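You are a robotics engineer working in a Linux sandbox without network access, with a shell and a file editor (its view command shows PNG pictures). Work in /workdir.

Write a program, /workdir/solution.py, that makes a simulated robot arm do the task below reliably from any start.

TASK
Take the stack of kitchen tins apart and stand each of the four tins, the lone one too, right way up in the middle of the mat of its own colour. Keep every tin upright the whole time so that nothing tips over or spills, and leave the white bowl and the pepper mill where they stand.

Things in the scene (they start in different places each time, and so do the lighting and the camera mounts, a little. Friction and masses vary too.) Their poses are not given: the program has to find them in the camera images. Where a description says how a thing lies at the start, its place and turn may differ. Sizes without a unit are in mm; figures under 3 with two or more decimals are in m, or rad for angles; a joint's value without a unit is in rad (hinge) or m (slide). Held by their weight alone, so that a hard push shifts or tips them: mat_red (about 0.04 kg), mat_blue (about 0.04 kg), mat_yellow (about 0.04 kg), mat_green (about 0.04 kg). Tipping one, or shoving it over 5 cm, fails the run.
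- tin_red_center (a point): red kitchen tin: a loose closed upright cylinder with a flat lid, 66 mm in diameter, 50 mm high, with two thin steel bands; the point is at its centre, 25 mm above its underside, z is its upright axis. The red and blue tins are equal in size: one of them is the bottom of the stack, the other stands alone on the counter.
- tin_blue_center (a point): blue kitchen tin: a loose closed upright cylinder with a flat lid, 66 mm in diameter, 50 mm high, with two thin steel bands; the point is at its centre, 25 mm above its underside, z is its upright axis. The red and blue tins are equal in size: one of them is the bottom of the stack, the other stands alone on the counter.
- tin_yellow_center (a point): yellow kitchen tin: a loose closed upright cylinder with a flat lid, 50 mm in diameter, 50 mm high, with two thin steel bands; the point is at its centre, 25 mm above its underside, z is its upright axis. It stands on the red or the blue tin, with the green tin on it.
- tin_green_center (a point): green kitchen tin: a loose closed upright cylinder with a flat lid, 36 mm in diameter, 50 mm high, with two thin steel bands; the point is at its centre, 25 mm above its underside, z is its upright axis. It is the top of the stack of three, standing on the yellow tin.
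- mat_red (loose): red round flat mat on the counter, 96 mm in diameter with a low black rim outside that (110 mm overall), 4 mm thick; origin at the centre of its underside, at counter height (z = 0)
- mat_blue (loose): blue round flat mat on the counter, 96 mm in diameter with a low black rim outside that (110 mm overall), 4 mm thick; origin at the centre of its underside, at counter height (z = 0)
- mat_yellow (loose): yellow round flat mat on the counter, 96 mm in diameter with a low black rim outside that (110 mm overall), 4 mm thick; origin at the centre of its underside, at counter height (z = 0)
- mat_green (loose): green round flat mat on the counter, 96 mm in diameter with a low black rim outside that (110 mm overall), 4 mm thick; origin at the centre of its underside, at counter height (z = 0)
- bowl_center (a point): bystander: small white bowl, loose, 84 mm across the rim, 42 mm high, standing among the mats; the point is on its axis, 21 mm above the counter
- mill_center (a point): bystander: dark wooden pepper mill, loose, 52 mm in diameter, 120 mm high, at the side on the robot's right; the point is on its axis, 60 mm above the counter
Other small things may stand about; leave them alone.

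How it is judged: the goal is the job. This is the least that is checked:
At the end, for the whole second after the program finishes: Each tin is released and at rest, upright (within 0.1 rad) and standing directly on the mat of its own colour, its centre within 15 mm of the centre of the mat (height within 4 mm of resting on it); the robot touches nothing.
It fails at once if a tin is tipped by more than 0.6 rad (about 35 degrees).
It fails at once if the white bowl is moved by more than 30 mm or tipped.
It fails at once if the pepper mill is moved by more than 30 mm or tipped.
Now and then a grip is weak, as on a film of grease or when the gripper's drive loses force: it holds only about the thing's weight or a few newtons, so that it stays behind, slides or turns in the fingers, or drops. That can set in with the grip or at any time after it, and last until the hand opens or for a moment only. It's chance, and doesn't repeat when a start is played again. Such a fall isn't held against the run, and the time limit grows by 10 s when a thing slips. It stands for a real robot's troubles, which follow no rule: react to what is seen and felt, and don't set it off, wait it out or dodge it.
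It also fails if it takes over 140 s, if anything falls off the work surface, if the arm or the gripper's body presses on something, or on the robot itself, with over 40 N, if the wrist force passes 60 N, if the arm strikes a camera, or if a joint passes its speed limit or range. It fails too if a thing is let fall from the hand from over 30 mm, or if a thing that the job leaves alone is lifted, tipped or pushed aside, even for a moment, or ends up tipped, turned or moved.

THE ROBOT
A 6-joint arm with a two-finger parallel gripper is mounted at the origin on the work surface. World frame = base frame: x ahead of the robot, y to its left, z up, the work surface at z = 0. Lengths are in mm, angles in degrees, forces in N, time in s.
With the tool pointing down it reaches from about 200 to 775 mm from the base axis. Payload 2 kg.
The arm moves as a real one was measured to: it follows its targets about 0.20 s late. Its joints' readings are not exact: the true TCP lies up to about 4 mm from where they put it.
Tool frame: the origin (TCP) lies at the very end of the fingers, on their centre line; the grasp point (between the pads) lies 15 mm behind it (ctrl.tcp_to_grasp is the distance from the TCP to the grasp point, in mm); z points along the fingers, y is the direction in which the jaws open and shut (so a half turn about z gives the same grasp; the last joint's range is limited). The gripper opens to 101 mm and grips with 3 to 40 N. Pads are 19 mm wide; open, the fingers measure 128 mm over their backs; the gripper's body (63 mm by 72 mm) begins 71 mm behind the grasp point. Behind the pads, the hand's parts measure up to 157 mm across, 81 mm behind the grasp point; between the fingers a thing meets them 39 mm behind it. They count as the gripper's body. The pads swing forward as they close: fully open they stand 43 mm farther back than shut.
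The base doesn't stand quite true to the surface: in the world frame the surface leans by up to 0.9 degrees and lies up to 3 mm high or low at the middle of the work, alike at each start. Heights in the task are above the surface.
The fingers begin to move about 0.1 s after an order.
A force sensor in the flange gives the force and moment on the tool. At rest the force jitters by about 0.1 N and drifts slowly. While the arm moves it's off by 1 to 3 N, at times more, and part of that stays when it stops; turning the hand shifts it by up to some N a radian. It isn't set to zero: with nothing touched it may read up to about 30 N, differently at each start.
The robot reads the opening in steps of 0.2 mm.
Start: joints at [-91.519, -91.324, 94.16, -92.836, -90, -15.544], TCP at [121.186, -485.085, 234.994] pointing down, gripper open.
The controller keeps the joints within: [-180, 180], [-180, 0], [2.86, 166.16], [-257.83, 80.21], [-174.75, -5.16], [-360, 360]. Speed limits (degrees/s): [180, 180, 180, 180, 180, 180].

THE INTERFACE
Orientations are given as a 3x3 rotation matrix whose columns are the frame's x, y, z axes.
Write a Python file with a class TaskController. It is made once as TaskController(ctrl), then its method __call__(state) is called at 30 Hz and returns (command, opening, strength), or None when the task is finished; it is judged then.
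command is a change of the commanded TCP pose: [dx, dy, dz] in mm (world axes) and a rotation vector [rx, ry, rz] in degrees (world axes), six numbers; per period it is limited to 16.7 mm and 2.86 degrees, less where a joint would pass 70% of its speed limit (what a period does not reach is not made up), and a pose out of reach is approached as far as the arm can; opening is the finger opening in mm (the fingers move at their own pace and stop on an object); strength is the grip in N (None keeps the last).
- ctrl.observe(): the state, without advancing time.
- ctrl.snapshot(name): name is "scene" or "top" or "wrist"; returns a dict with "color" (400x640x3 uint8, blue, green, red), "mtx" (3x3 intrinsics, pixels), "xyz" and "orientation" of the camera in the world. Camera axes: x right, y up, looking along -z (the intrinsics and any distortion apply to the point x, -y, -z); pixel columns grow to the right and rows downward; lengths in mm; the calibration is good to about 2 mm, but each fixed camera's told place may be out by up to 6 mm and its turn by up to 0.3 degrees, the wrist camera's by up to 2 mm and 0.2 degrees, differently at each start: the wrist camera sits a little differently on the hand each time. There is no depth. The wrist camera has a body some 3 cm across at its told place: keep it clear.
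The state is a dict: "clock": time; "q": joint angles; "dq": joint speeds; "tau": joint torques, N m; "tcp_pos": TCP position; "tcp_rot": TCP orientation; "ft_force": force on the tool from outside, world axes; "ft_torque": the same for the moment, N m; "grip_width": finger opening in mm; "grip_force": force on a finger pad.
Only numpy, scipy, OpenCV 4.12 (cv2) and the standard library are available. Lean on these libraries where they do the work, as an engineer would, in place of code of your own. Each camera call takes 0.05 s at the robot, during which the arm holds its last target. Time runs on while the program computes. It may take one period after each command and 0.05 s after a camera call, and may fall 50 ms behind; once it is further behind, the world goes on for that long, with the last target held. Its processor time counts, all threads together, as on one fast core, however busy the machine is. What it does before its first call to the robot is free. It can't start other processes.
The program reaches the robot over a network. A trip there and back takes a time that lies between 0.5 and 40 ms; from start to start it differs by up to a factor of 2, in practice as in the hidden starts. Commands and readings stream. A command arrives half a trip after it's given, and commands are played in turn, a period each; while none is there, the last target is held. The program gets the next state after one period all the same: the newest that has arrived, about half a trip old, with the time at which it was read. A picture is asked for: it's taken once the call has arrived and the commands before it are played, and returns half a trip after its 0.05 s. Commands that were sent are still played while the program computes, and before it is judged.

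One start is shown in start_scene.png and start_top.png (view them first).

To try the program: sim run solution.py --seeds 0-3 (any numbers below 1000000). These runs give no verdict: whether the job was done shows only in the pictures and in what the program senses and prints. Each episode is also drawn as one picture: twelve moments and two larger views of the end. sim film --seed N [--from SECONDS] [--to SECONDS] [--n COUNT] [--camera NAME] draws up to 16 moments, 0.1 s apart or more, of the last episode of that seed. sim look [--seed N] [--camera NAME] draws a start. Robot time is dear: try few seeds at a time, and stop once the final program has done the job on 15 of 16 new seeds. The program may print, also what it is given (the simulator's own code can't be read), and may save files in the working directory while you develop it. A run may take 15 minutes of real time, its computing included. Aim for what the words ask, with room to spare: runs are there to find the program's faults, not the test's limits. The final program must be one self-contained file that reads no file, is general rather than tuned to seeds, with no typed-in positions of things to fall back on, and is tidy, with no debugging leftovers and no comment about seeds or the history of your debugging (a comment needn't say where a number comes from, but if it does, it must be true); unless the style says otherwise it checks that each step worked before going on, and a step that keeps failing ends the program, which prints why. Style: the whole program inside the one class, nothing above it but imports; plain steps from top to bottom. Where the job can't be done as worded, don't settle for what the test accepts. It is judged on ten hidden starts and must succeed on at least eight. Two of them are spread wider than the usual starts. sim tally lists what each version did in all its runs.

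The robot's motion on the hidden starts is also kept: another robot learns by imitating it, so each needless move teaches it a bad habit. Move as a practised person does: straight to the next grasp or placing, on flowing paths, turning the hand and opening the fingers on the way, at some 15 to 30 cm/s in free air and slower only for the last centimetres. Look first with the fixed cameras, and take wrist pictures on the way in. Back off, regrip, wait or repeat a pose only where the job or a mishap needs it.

View /workdir/start_scene.png

View /workdir/start_top.png

```bash
cd /workdir; ls -la; sim --help; sim run --help; sim look --help; sim film --help; nproc; python3 -V
```

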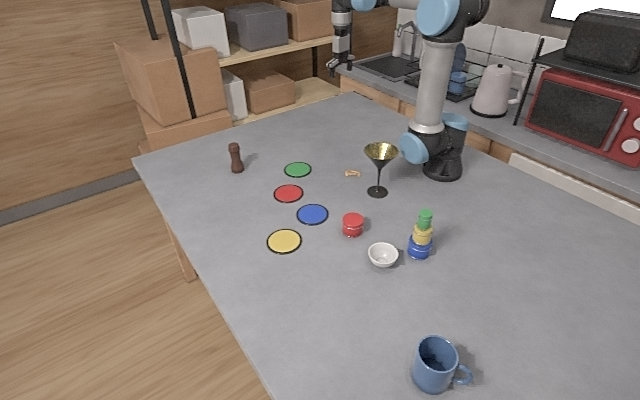

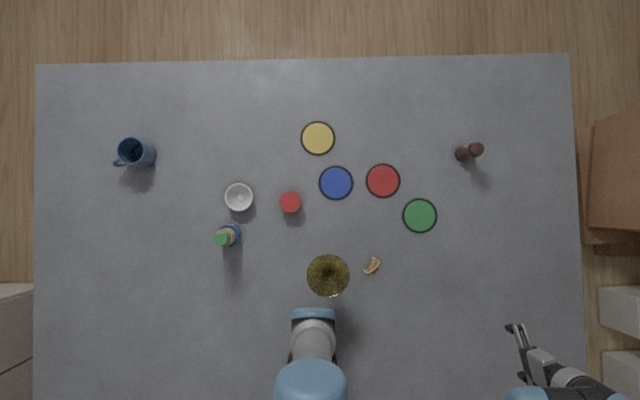

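```text
total 652
drwxr-xr-x  3 agent agent   4096 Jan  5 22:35 .
drwxr-xr-x 23 root  root    4096 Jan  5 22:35 ..
drwxr-xr-x  2 agent agent   4096 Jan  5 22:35 pics
-rw-r--r--  1 agent agent 339836 Jan  1  1970 start_scene.png
-rw-r--r--  1 agent agent 312187 Jan  1  1970 start_top.png
usage: sim [-h] {run,look,film,tally} ...

positional arguments:
  {run,look,film,tally}

options:
  -h, --help            show this help message and exit
usage: sim run [-h] [--seeds SEEDS] [--film] program

positional arguments:
  program

options:
  -h, --help     show this help message and exit
  --seeds SEEDS
  --film
usage: sim look [-h] [--seed SEED] [--camera CAMERA]

options:
  -h, --help       show this help message and exit
  --seed SEED
  --camera CAMERA
usage: sim film [-h] [--seed SEED] [--from START] [--to STOP] [--n N]
                [--camera CAMERA]

options:
  -h, --help       show this help message and exit
  --seed SEED
  --from START
  --to STOP
  --n N
  --camera CAMERA
4
Python 3.13.15
```

```bash
cd /workdir; for s in 1 2 3; do sim look --seed $s; done; sim look --seed 1 --camera top;  sim look --seed 1 --camera wrist; ls pics; sim tally; python3 -c "import cv2,scipy,numpy;print(cv2.__version__,scipy.__version__,numpy.__version__)"
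```

```text
picture: /workdir/pics/look_1.png
picture: /workdir/pics/look_2.png
picture: /workdir/pics/look_3.png
picture: /workdir/pics/look_4.png
picture: /workdir/pics/look_5.png
look_1.png
look_2.png
look_3.png
look_4.png
look_5.png
no runs yet
4.12.0 1.16.1 2.3.5
```

View /workdir/pics/look_1.png

View /workdir/pics/look_4.png

View /workdir/pics/look_5.png

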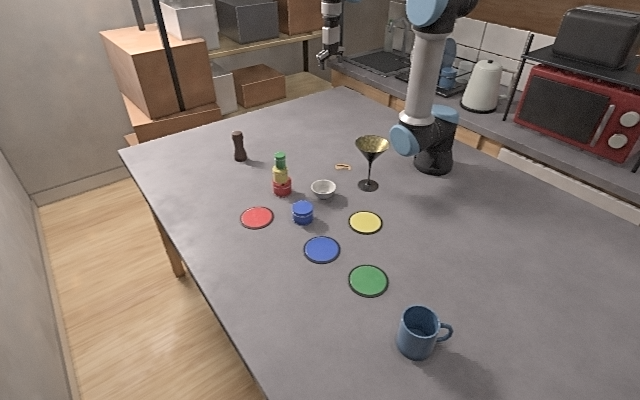

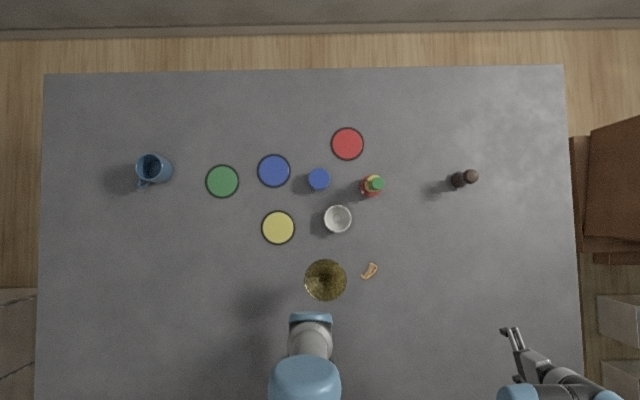

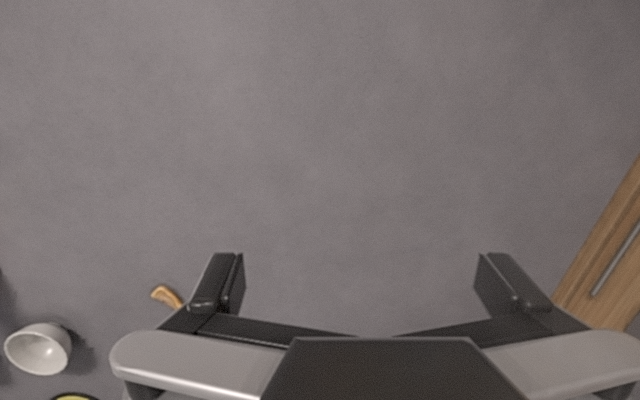

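```bash
cd /workdir; mkdir -p data; for s in $(seq 0 23); do for c in top scene; do f=$(sim look --seed $s --camera $c | awk '{print $2}'); mv $f data/look_${c}_$s.png; done; done
python3 -c "
import cv2,numpy as np
for c in ['top','scene']:
  for k in range(2):
    ims=[cv2.imread(f'data/look_{c}_{s}.png')[(50 if c=='top' else 90):(340 if c=='top' else 400),90:540] for s in range(12*k,12*k+12)]
    cv2.imwrite(f'pics/m_{c}{k}.png',np.vstack([np.hstack(ims[i*4:i*4+4]) for i in range(3)]))
"
cat > probe.py <<'E'
import numpy as np, pickle, time
class TaskController:
    def __init__(s,ctrl):
        s.c=ctrl
    def __call__(s,st):
        d={n:s.c.snapshot(n) for n in ('top','scene','wrist')}
        d['st']=st
        np.set_printoptions(precision=3,suppress=True)
        print(st, s.c.tcp_to_grasp, [a for a in dir(s.c) if a[0]!='_'])
        for n in ('top','scene','wrist'): print(n,{k:v for k,v in d[n].items() if k!='color'})
        pickle.dump(d,open('data/probe_%d.pkl'%(time.time()*1000),'wb'))
        return None
E
sim run probe.py --seeds 0-1; ls data/*.pkl
```

View /workdir/pics/m_top0.png

View /workdir/pics/m_scene0.png

View /workdir/pics/m_top1.png

View /workdir/pics/m_scene1.png

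```text
seed 0: ran (1.49 s)
  peaks (forces smoothed over 0.04 s; joint_speed as a share of its limit): {'wrist_N': 0.03, 'joint_speed': 0.0}
  printed:
    {'clock': 0.0, 'q': array([-91.519, -91.324,  94.161, -92.836, -90.   , -15.545]), 'dq': array([ 0.004, -0.017, -0.017, -0.037, -0.053, -0.007]), 'tau': array([ -0.032, -21.845, -22.474,  -2.43 ,  -0.029,   0.018]), 'tcp_pos': array([ 121.183, -485.081,  234.988]), 'tcp_rot': array([[ 0.242, -0.97 , -0.   ],
           [-0.97 , -0.242,  0.   ],
           [-0.   ,  0.   , -1.   ]]), 'ft_force': array([ 2.618,  4.517, -7.533]), 'ft_torque': array([ 0.159, -0.018,  0.045]), 'grip_force': 0.0, 'grip_width': 100.88} 15.0 ['Unreachable', 'observe', 'snapshot', 'tcp_to_grasp']
    top {'mtx': array([[396.003,   0.   , 315.366],
           [  0.   , 396.003, 191.79 ],
           [  0.   ,   0.   ,   1.   ]]), 'xyz': array([ 453.839,  -19.417, 1235.998]), 'orientation': array([[-0.007,  0.997, -0.072],
           [-1.   , -0.007,  0.013],
           [ 0.012,  0.072,  0.997]])}
    scene {'mtx': array([[367.231,   0.   , 323.014],
           [  0.   , 367.231, 194.419],
           [  0.   ,   0.   ,   1.   ]]), 'xyz': array([1055.156,  728.32 ,  813.278]), 'orientation': array([[-0.81 , -0.367,  0.457],
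           [ 0.586, -0.499,  0.638],
           [-0.006,  0.785,  0.619]])}
    wrist {'mtx': array([[355.336,   0.   , 318.724],
           [  0.   , 355.336, 195.374],
           [  0.   ,   0.   ,   1.   ]]), 'xyz': array([ 161.958, -570.371,  409.123]), 'orientation': array([[-0.97 ,  0.222,  0.099],
           [-0.243, -0.886, -0.394],
           [ 0.   , -0.406,  0.914]])}
seed 1: ran (1.5 s)
  peaks (forces smoothed over 0.04 s; joint_speed as a share of its limit): {'wrist_N': 0.03, 'joint_speed': 0.0}
  printed:
    {'clock': 0.0, 'q': array([-91.518, -91.324,  94.16 , -92.836, -90.   , -15.544]), 'dq': array([-0.019, -0.   , -0.012, -0.025,  0.011,  0.022]), 'tau': array([ -0.022, -21.906, -22.452,  -2.423,   0.022,   0.043]), 'tcp_pos': array([ 121.188, -485.084,  234.994]), 'tcp_rot': array([[ 0.242, -0.97 , -0.   ],
           [-0.97 , -0.242, -0.   ],
           [ 0.   ,  0.   , -1.   ]]), 'ft_force': array([ 0.53 , -4.673, -1.952]), 'ft_torque': array([ 0.016, -0.001,  0.018]), 'grip_force': 0.0, 'grip_width': 100.88} 15.0 ['Unreachable', 'observe', 'snapshot', 'tcp_to_grasp']
    top {'mtx': array([[396.003,   0.   , 315.366],
           [  0.   , 396.003, 191.79 ],
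           [  0.   ,   0.   ,   1.   ]]), 'xyz': array([ 436.118,   -8.631, 1256.768]), 'orientation': array([[-0.02 ,  0.996, -0.082],
           [-1.   , -0.019,  0.009],
           [ 0.008,  0.082,  0.997]])}
    scene {'mtx': array([[367.231,   0.   , 323.014],
           [  0.   , 367.231, 194.419],
           [  0.   ,   0.   ,   1.   ]]), 'xyz': array([1058.342,  706.517,  775.154]), 'orientation': array([[-0.797, -0.375,  0.473],
           [ 0.604, -0.484,  0.633],
           [-0.008,  0.79 ,  0.612]])}
    wrist {'mtx': array([[355.336,   0.   , 318.724],
           [  0.   , 355.336, 195.374],
           [  0.   ,   0.   ,   1.   ]]), 'xyz': array([ 161.956, -570.371,  409.123]), 'orientation': array([[-0.97 ,  0.222,  0.099],
           [-0.243, -0.886, -0.394],
           [ 0.   , -0.406,  0.914]])}
2 run
data/probe_1799188727497.pkl
data/probe_1799188727506.pkl
```

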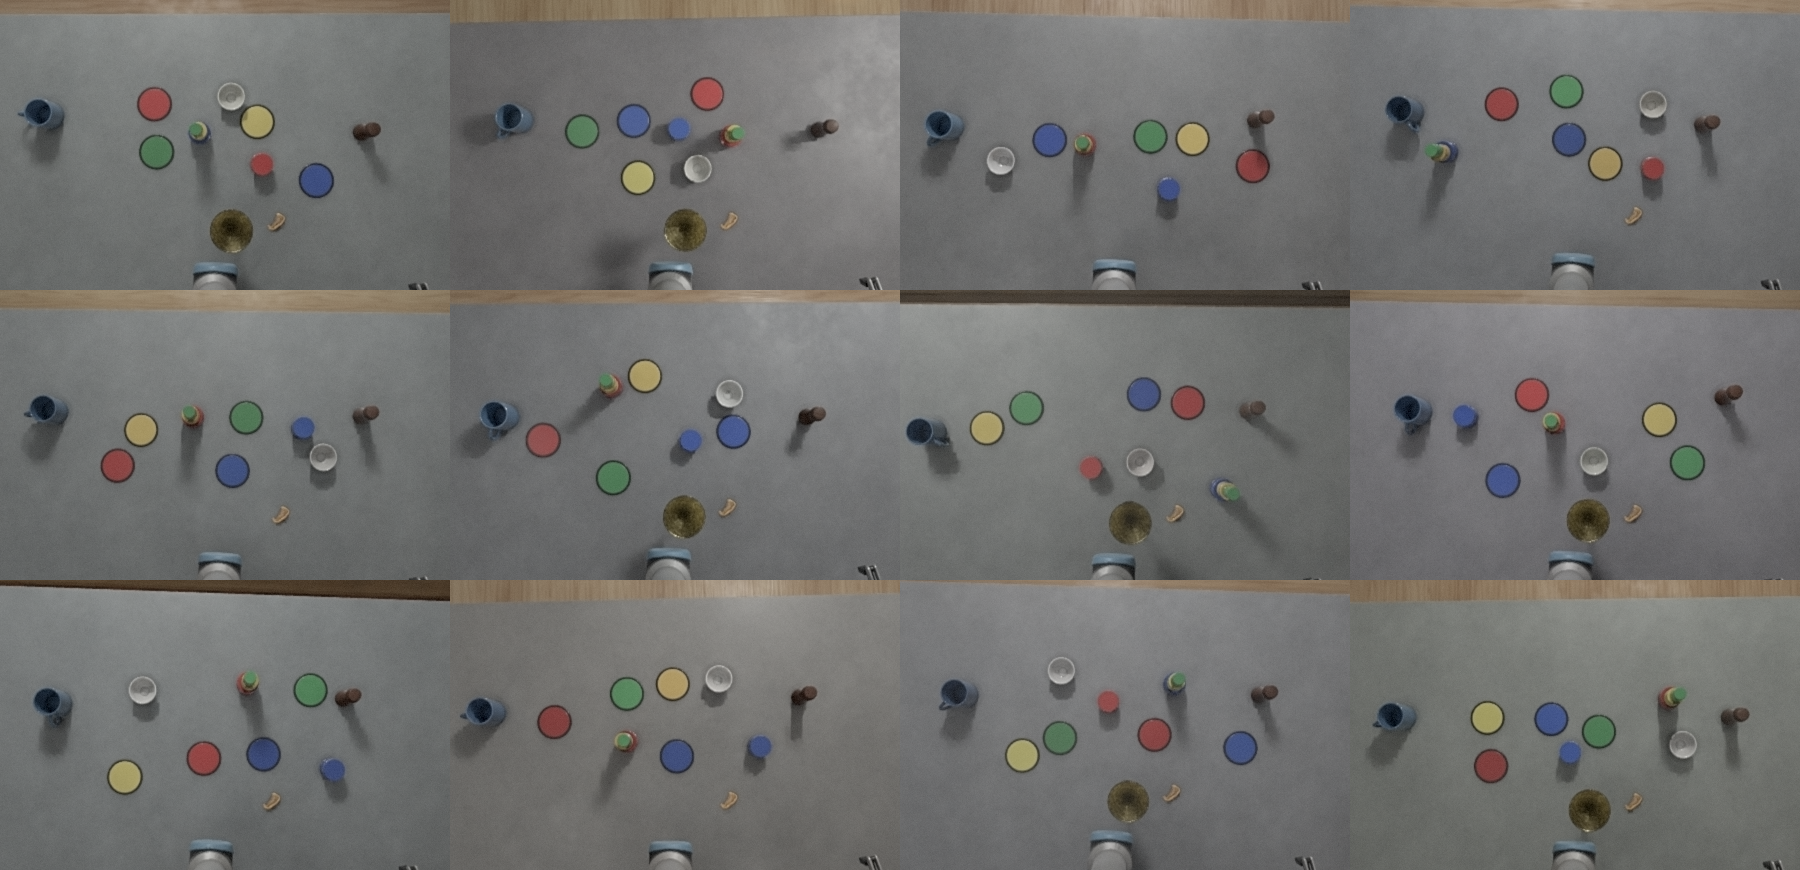

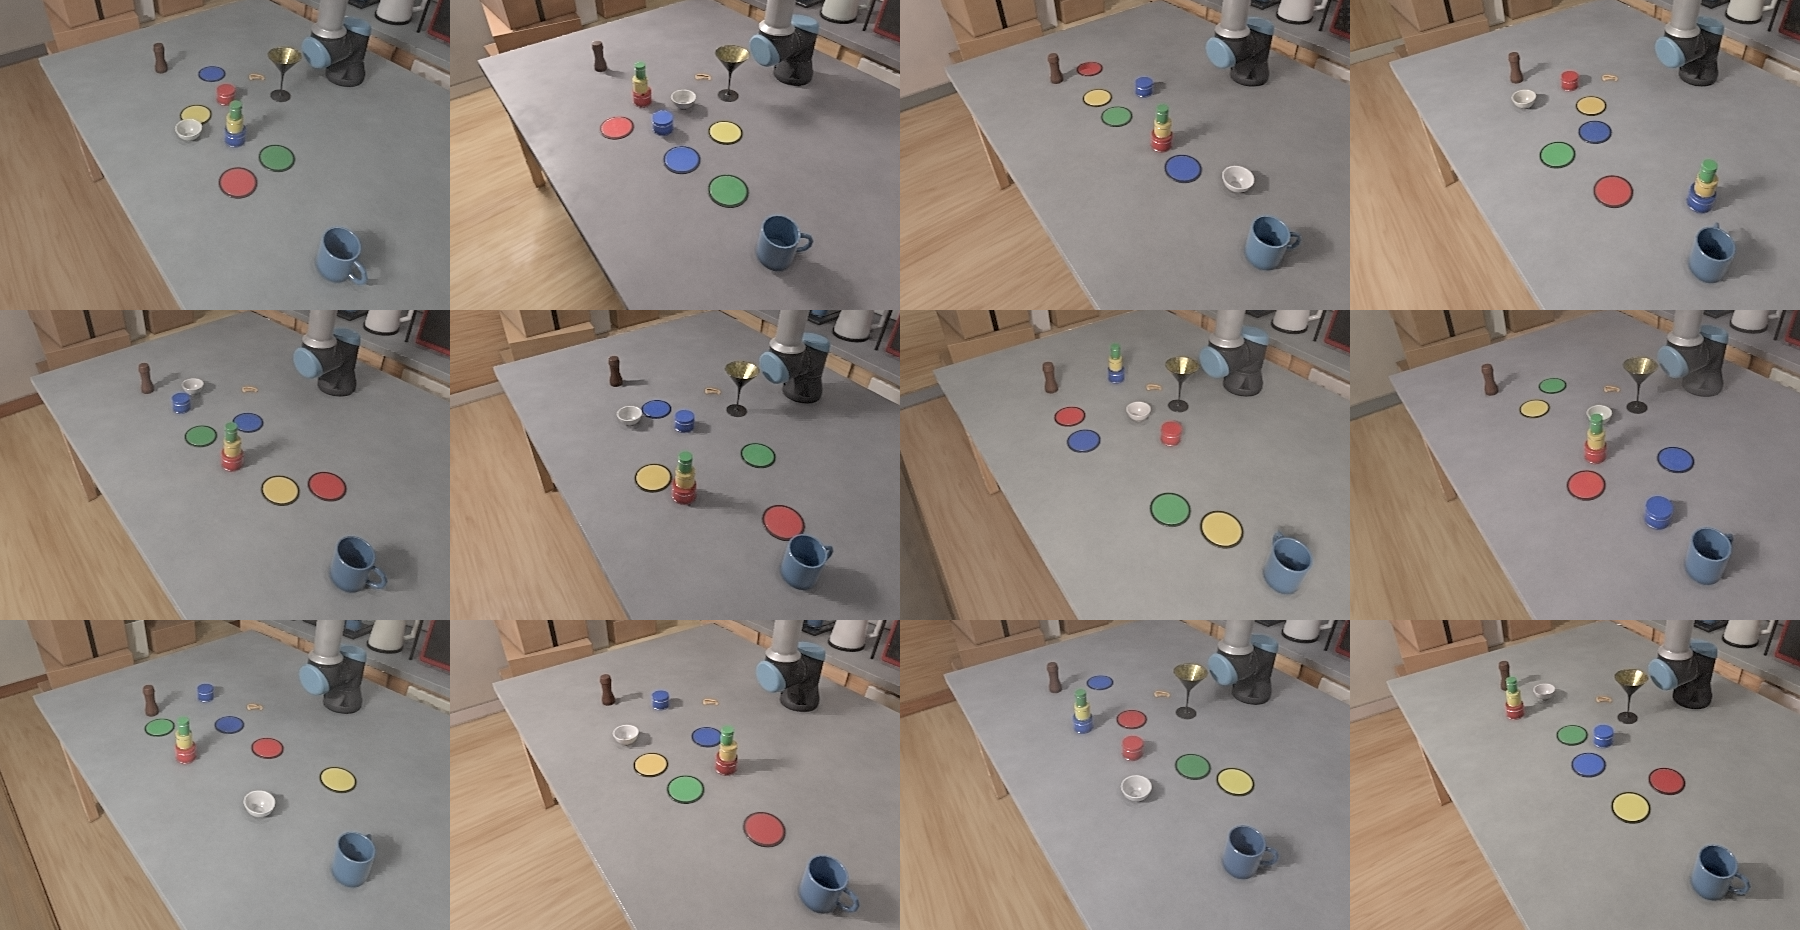

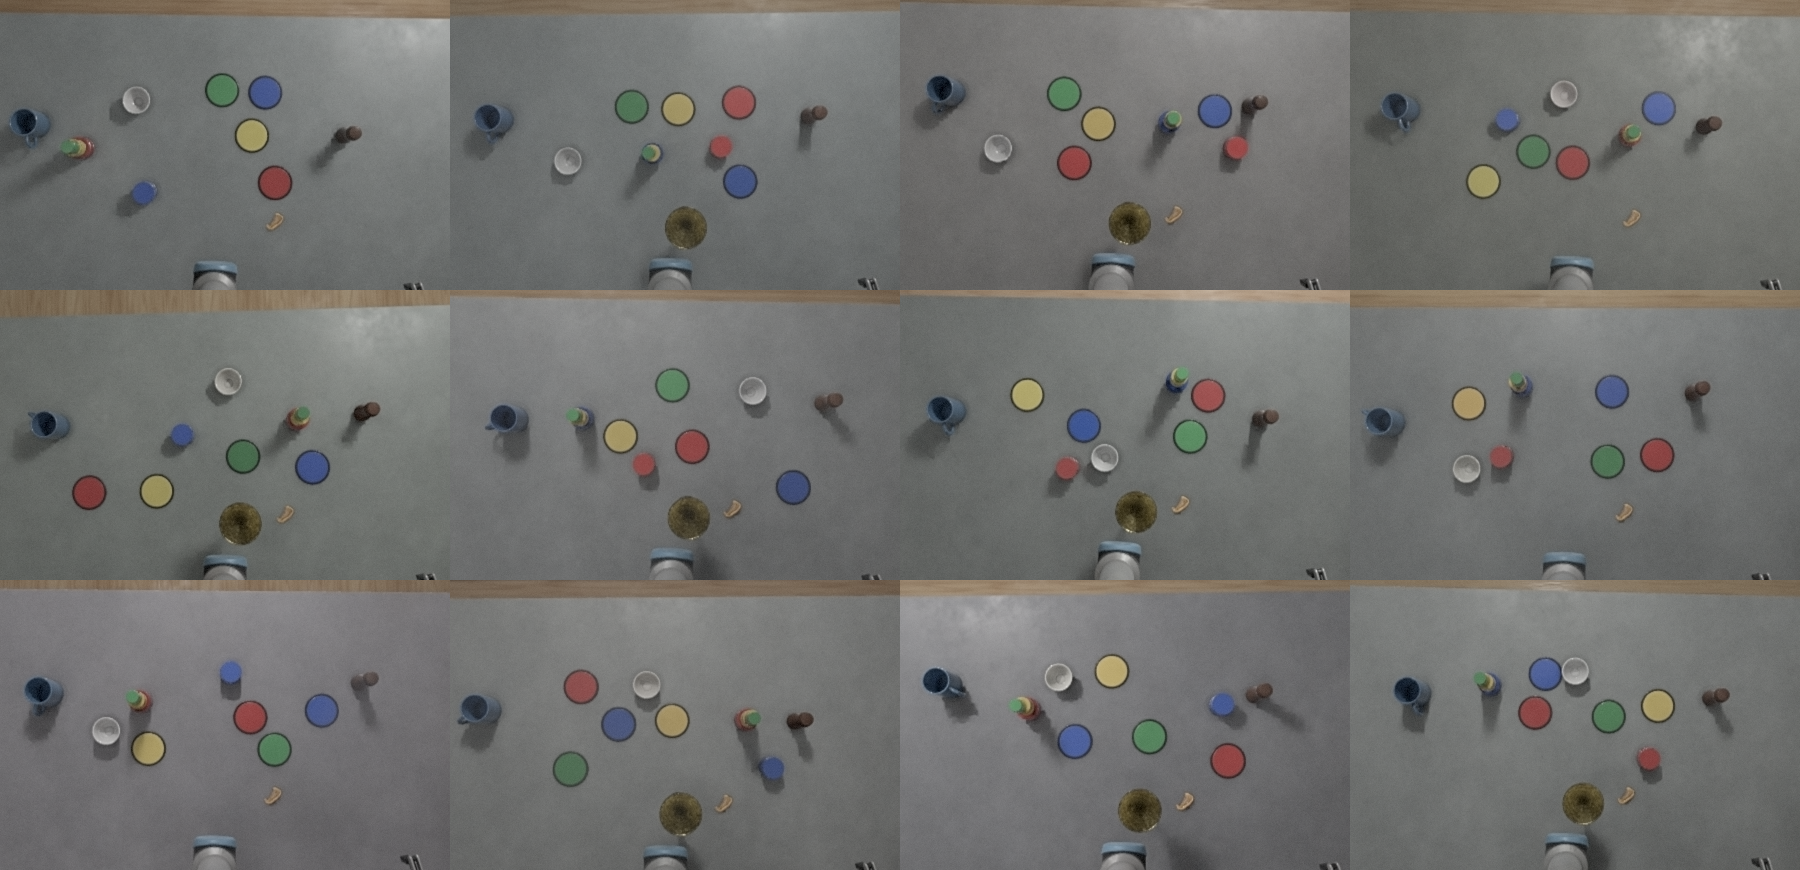

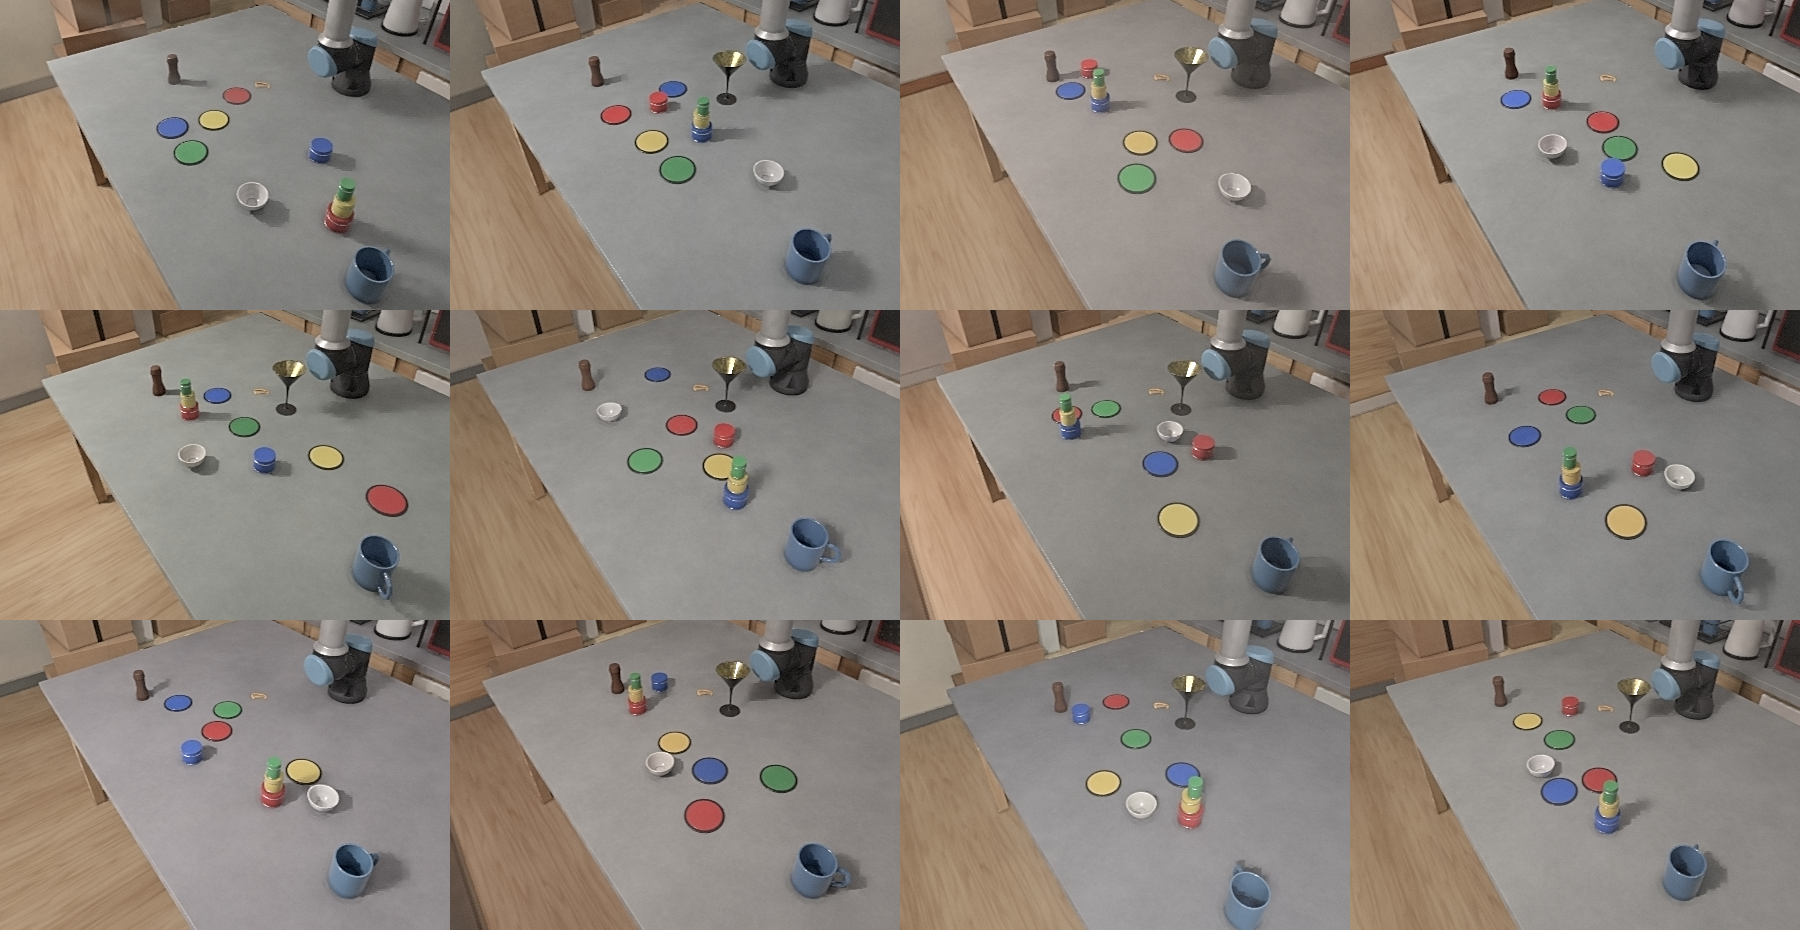

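```bash
cd /workdir; cat > t1.py <<'E'
import cv2,numpy as np,time
out=[];out2=[]
for s in [0,1,6,12,15,20,22,23]:
  for c,o in (('top',out),('scene',out2)):
    im=cv2.imread(f'data/look_{c}_{s}.png')
    t=time.time()
    b=cv2.GaussianBlur(im,(3,3),0)
    hsv=cv2.cvtColor(b,cv2.COLOR_BGR2HSV)
    bg=cv2.medianBlur(im,81).astype(np.float32)
    r=np.log((b+8.0)/(bg+8))
    lum=r.mean(2); chroma=r.max(2)-r.min(2)
    m=np.dstack([(chroma>0.16),(lum>0.25),(lum<-0.75)]).astype(np.uint8)*255
    print(time.time()-t)
    o.append(np.vstack([im[60:380,90:540],m[60:380,90:540]]))
    if c=='top':
      n,l,st,ce=cv2.connectedComponentsWithStats(cv2.erode((hsv[...,1]>60).astype(np.uint8),None))
      print(s,[(int(st[i,4]),tuple(ce[i].astype(int).tolist()),np.median(hsv[l==i],0).astype(int).tolist()) for i in range(1,n) if 20<st[i,4]<2000 and 80<ce[i][1]<320 and 60<ce[i][0]<560])
cv2.imwrite('pics/a.png',np.vstack([np.hstack(out[:4]),np.hstack(out[4:])]))
cv2.imwrite('pics/b.png',np.vstack([np.hstack(out2[:4]),np.hstack(out2[4:])]))
E
python3 t1.py
```

View /workdir/pics/a.png

View /workdir/pics/b.png

```text
0.05333900451660156
0 [(748, (243, 153), [0, 130, 153]), (464, (128, 162), [106, 123, 54]), (768, (346, 171), [25, 97, 166]), (102, (287, 180), [57, 78, 116]), (188, (456, 181), [10, 89, 57]), (648, (245, 202), [64, 84, 117]), (337, (351, 214), [0, 135, 138]), (767, (405, 230), [113, 129, 125]), (1186, (320, 280), [23, 122, 65]), (80, (367, 272), [17, 81, 127])]
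0.04122161865234375
0.043343544006347656
1 [(722, (346, 143), [1, 131, 166]), (502, (150, 167), [105, 105, 58]), (700, (273, 170), [112, 115, 146]), (492, (221, 181), [63, 75, 125]), (315, (318, 178), [112, 121, 148]), (280, (370, 185), [21, 93, 110]), (764, (277, 227), [27, 94, 172]), (1136, (325, 279), [23, 117, 77]), (72, (369, 271), [17, 83, 149])]
0.045229196548461914
0.040235042572021484
6 [(677, (333, 154), [113, 112, 127]), (725, (377, 162), [0, 123, 138]), (476, (216, 167), [65, 75, 132]), (729, (176, 187), [24, 97, 169]), (414, (109, 191), [107, 98, 52]), (310, (280, 227), [0, 112, 141]), (23, (413, 248), [35, 68, 126]), (49, (422, 252), [64, 76, 110]), (1075, (319, 282), [23, 88, 70]), (63, (366, 274), [16, 76, 134])]
0.04201793670654297
0.039253950119018555
12 [(659, (311, 139), [65, 87, 123]), (708, (354, 142), [113, 124, 138]), (581, (117, 172), [105, 115, 50]), (735, (341, 185), [26, 98, 162]), (300, (169, 197), [20, 81, 113]), (748, (364, 232), [0, 130, 131]), (341, (233, 242), [113, 124, 121]), (61, (365, 272), [16, 82, 134])]
0.040981292724609375
0.04200863838195801
15 [(360, (134, 155), [107, 80, 58]), (645, (398, 158), [113, 107, 157]), (304, (246, 169), [113, 107, 142]), (199, (368, 186), [23, 74, 107]), (427, (273, 201), [64, 70, 119]), (725, (312, 212), [1, 119, 142]), (745, (222, 231), [26, 93, 160]), (61, (372, 268), [17, 79, 143])]
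0.042150259017944336
0.04369831085205078
20 [(325, (320, 142), [113, 122, 151]), (481, (128, 160), [106, 130, 54]), (269, (229, 171), [20, 89, 111]), (681, (411, 180), [113, 116, 139]), (736, (339, 187), [0, 131, 143]), (763, (237, 218), [23, 101, 163]), (600, (363, 219), [66, 86, 125]), (63, (363, 266), [16, 78, 138])]
0.04021430015563965
0.03954648971557617
22 [(741, (301, 141), [23, 98, 186]), (467, (127, 151), [106, 130, 57]), (71, (453, 160), [9, 71, 81]), (368, (412, 174), [113, 127, 143]), (325, (216, 177), [19, 92, 106]), (678, (339, 206), [65, 88, 131]), (773, (264, 211), [113, 127, 154]), (803, (417, 230), [0, 134, 143]), (1197, (329, 279), [22, 122, 70]), (82, (376, 272), [16, 78, 149])]
0.043520450592041016
0.03835773468017578
23 [(697, (285, 143), [113, 120, 149]), (113, (223, 150), [47, 80, 122]), (441, (147, 160), [106, 133, 45]), (25, (236, 157), [113, 82, 88]), (721, (397, 175), [24, 100, 167]), (71, (460, 165), [10, 72, 78]), (708, (274, 182), [0, 126, 138]), (595, (348, 186), [65, 84, 121]), (325, (388, 228), [0, 126, 129]), (1094, (322, 272), [23, 117, 77]), (67, (367, 266), [17, 83, 134])]
0.039602041244506836
```

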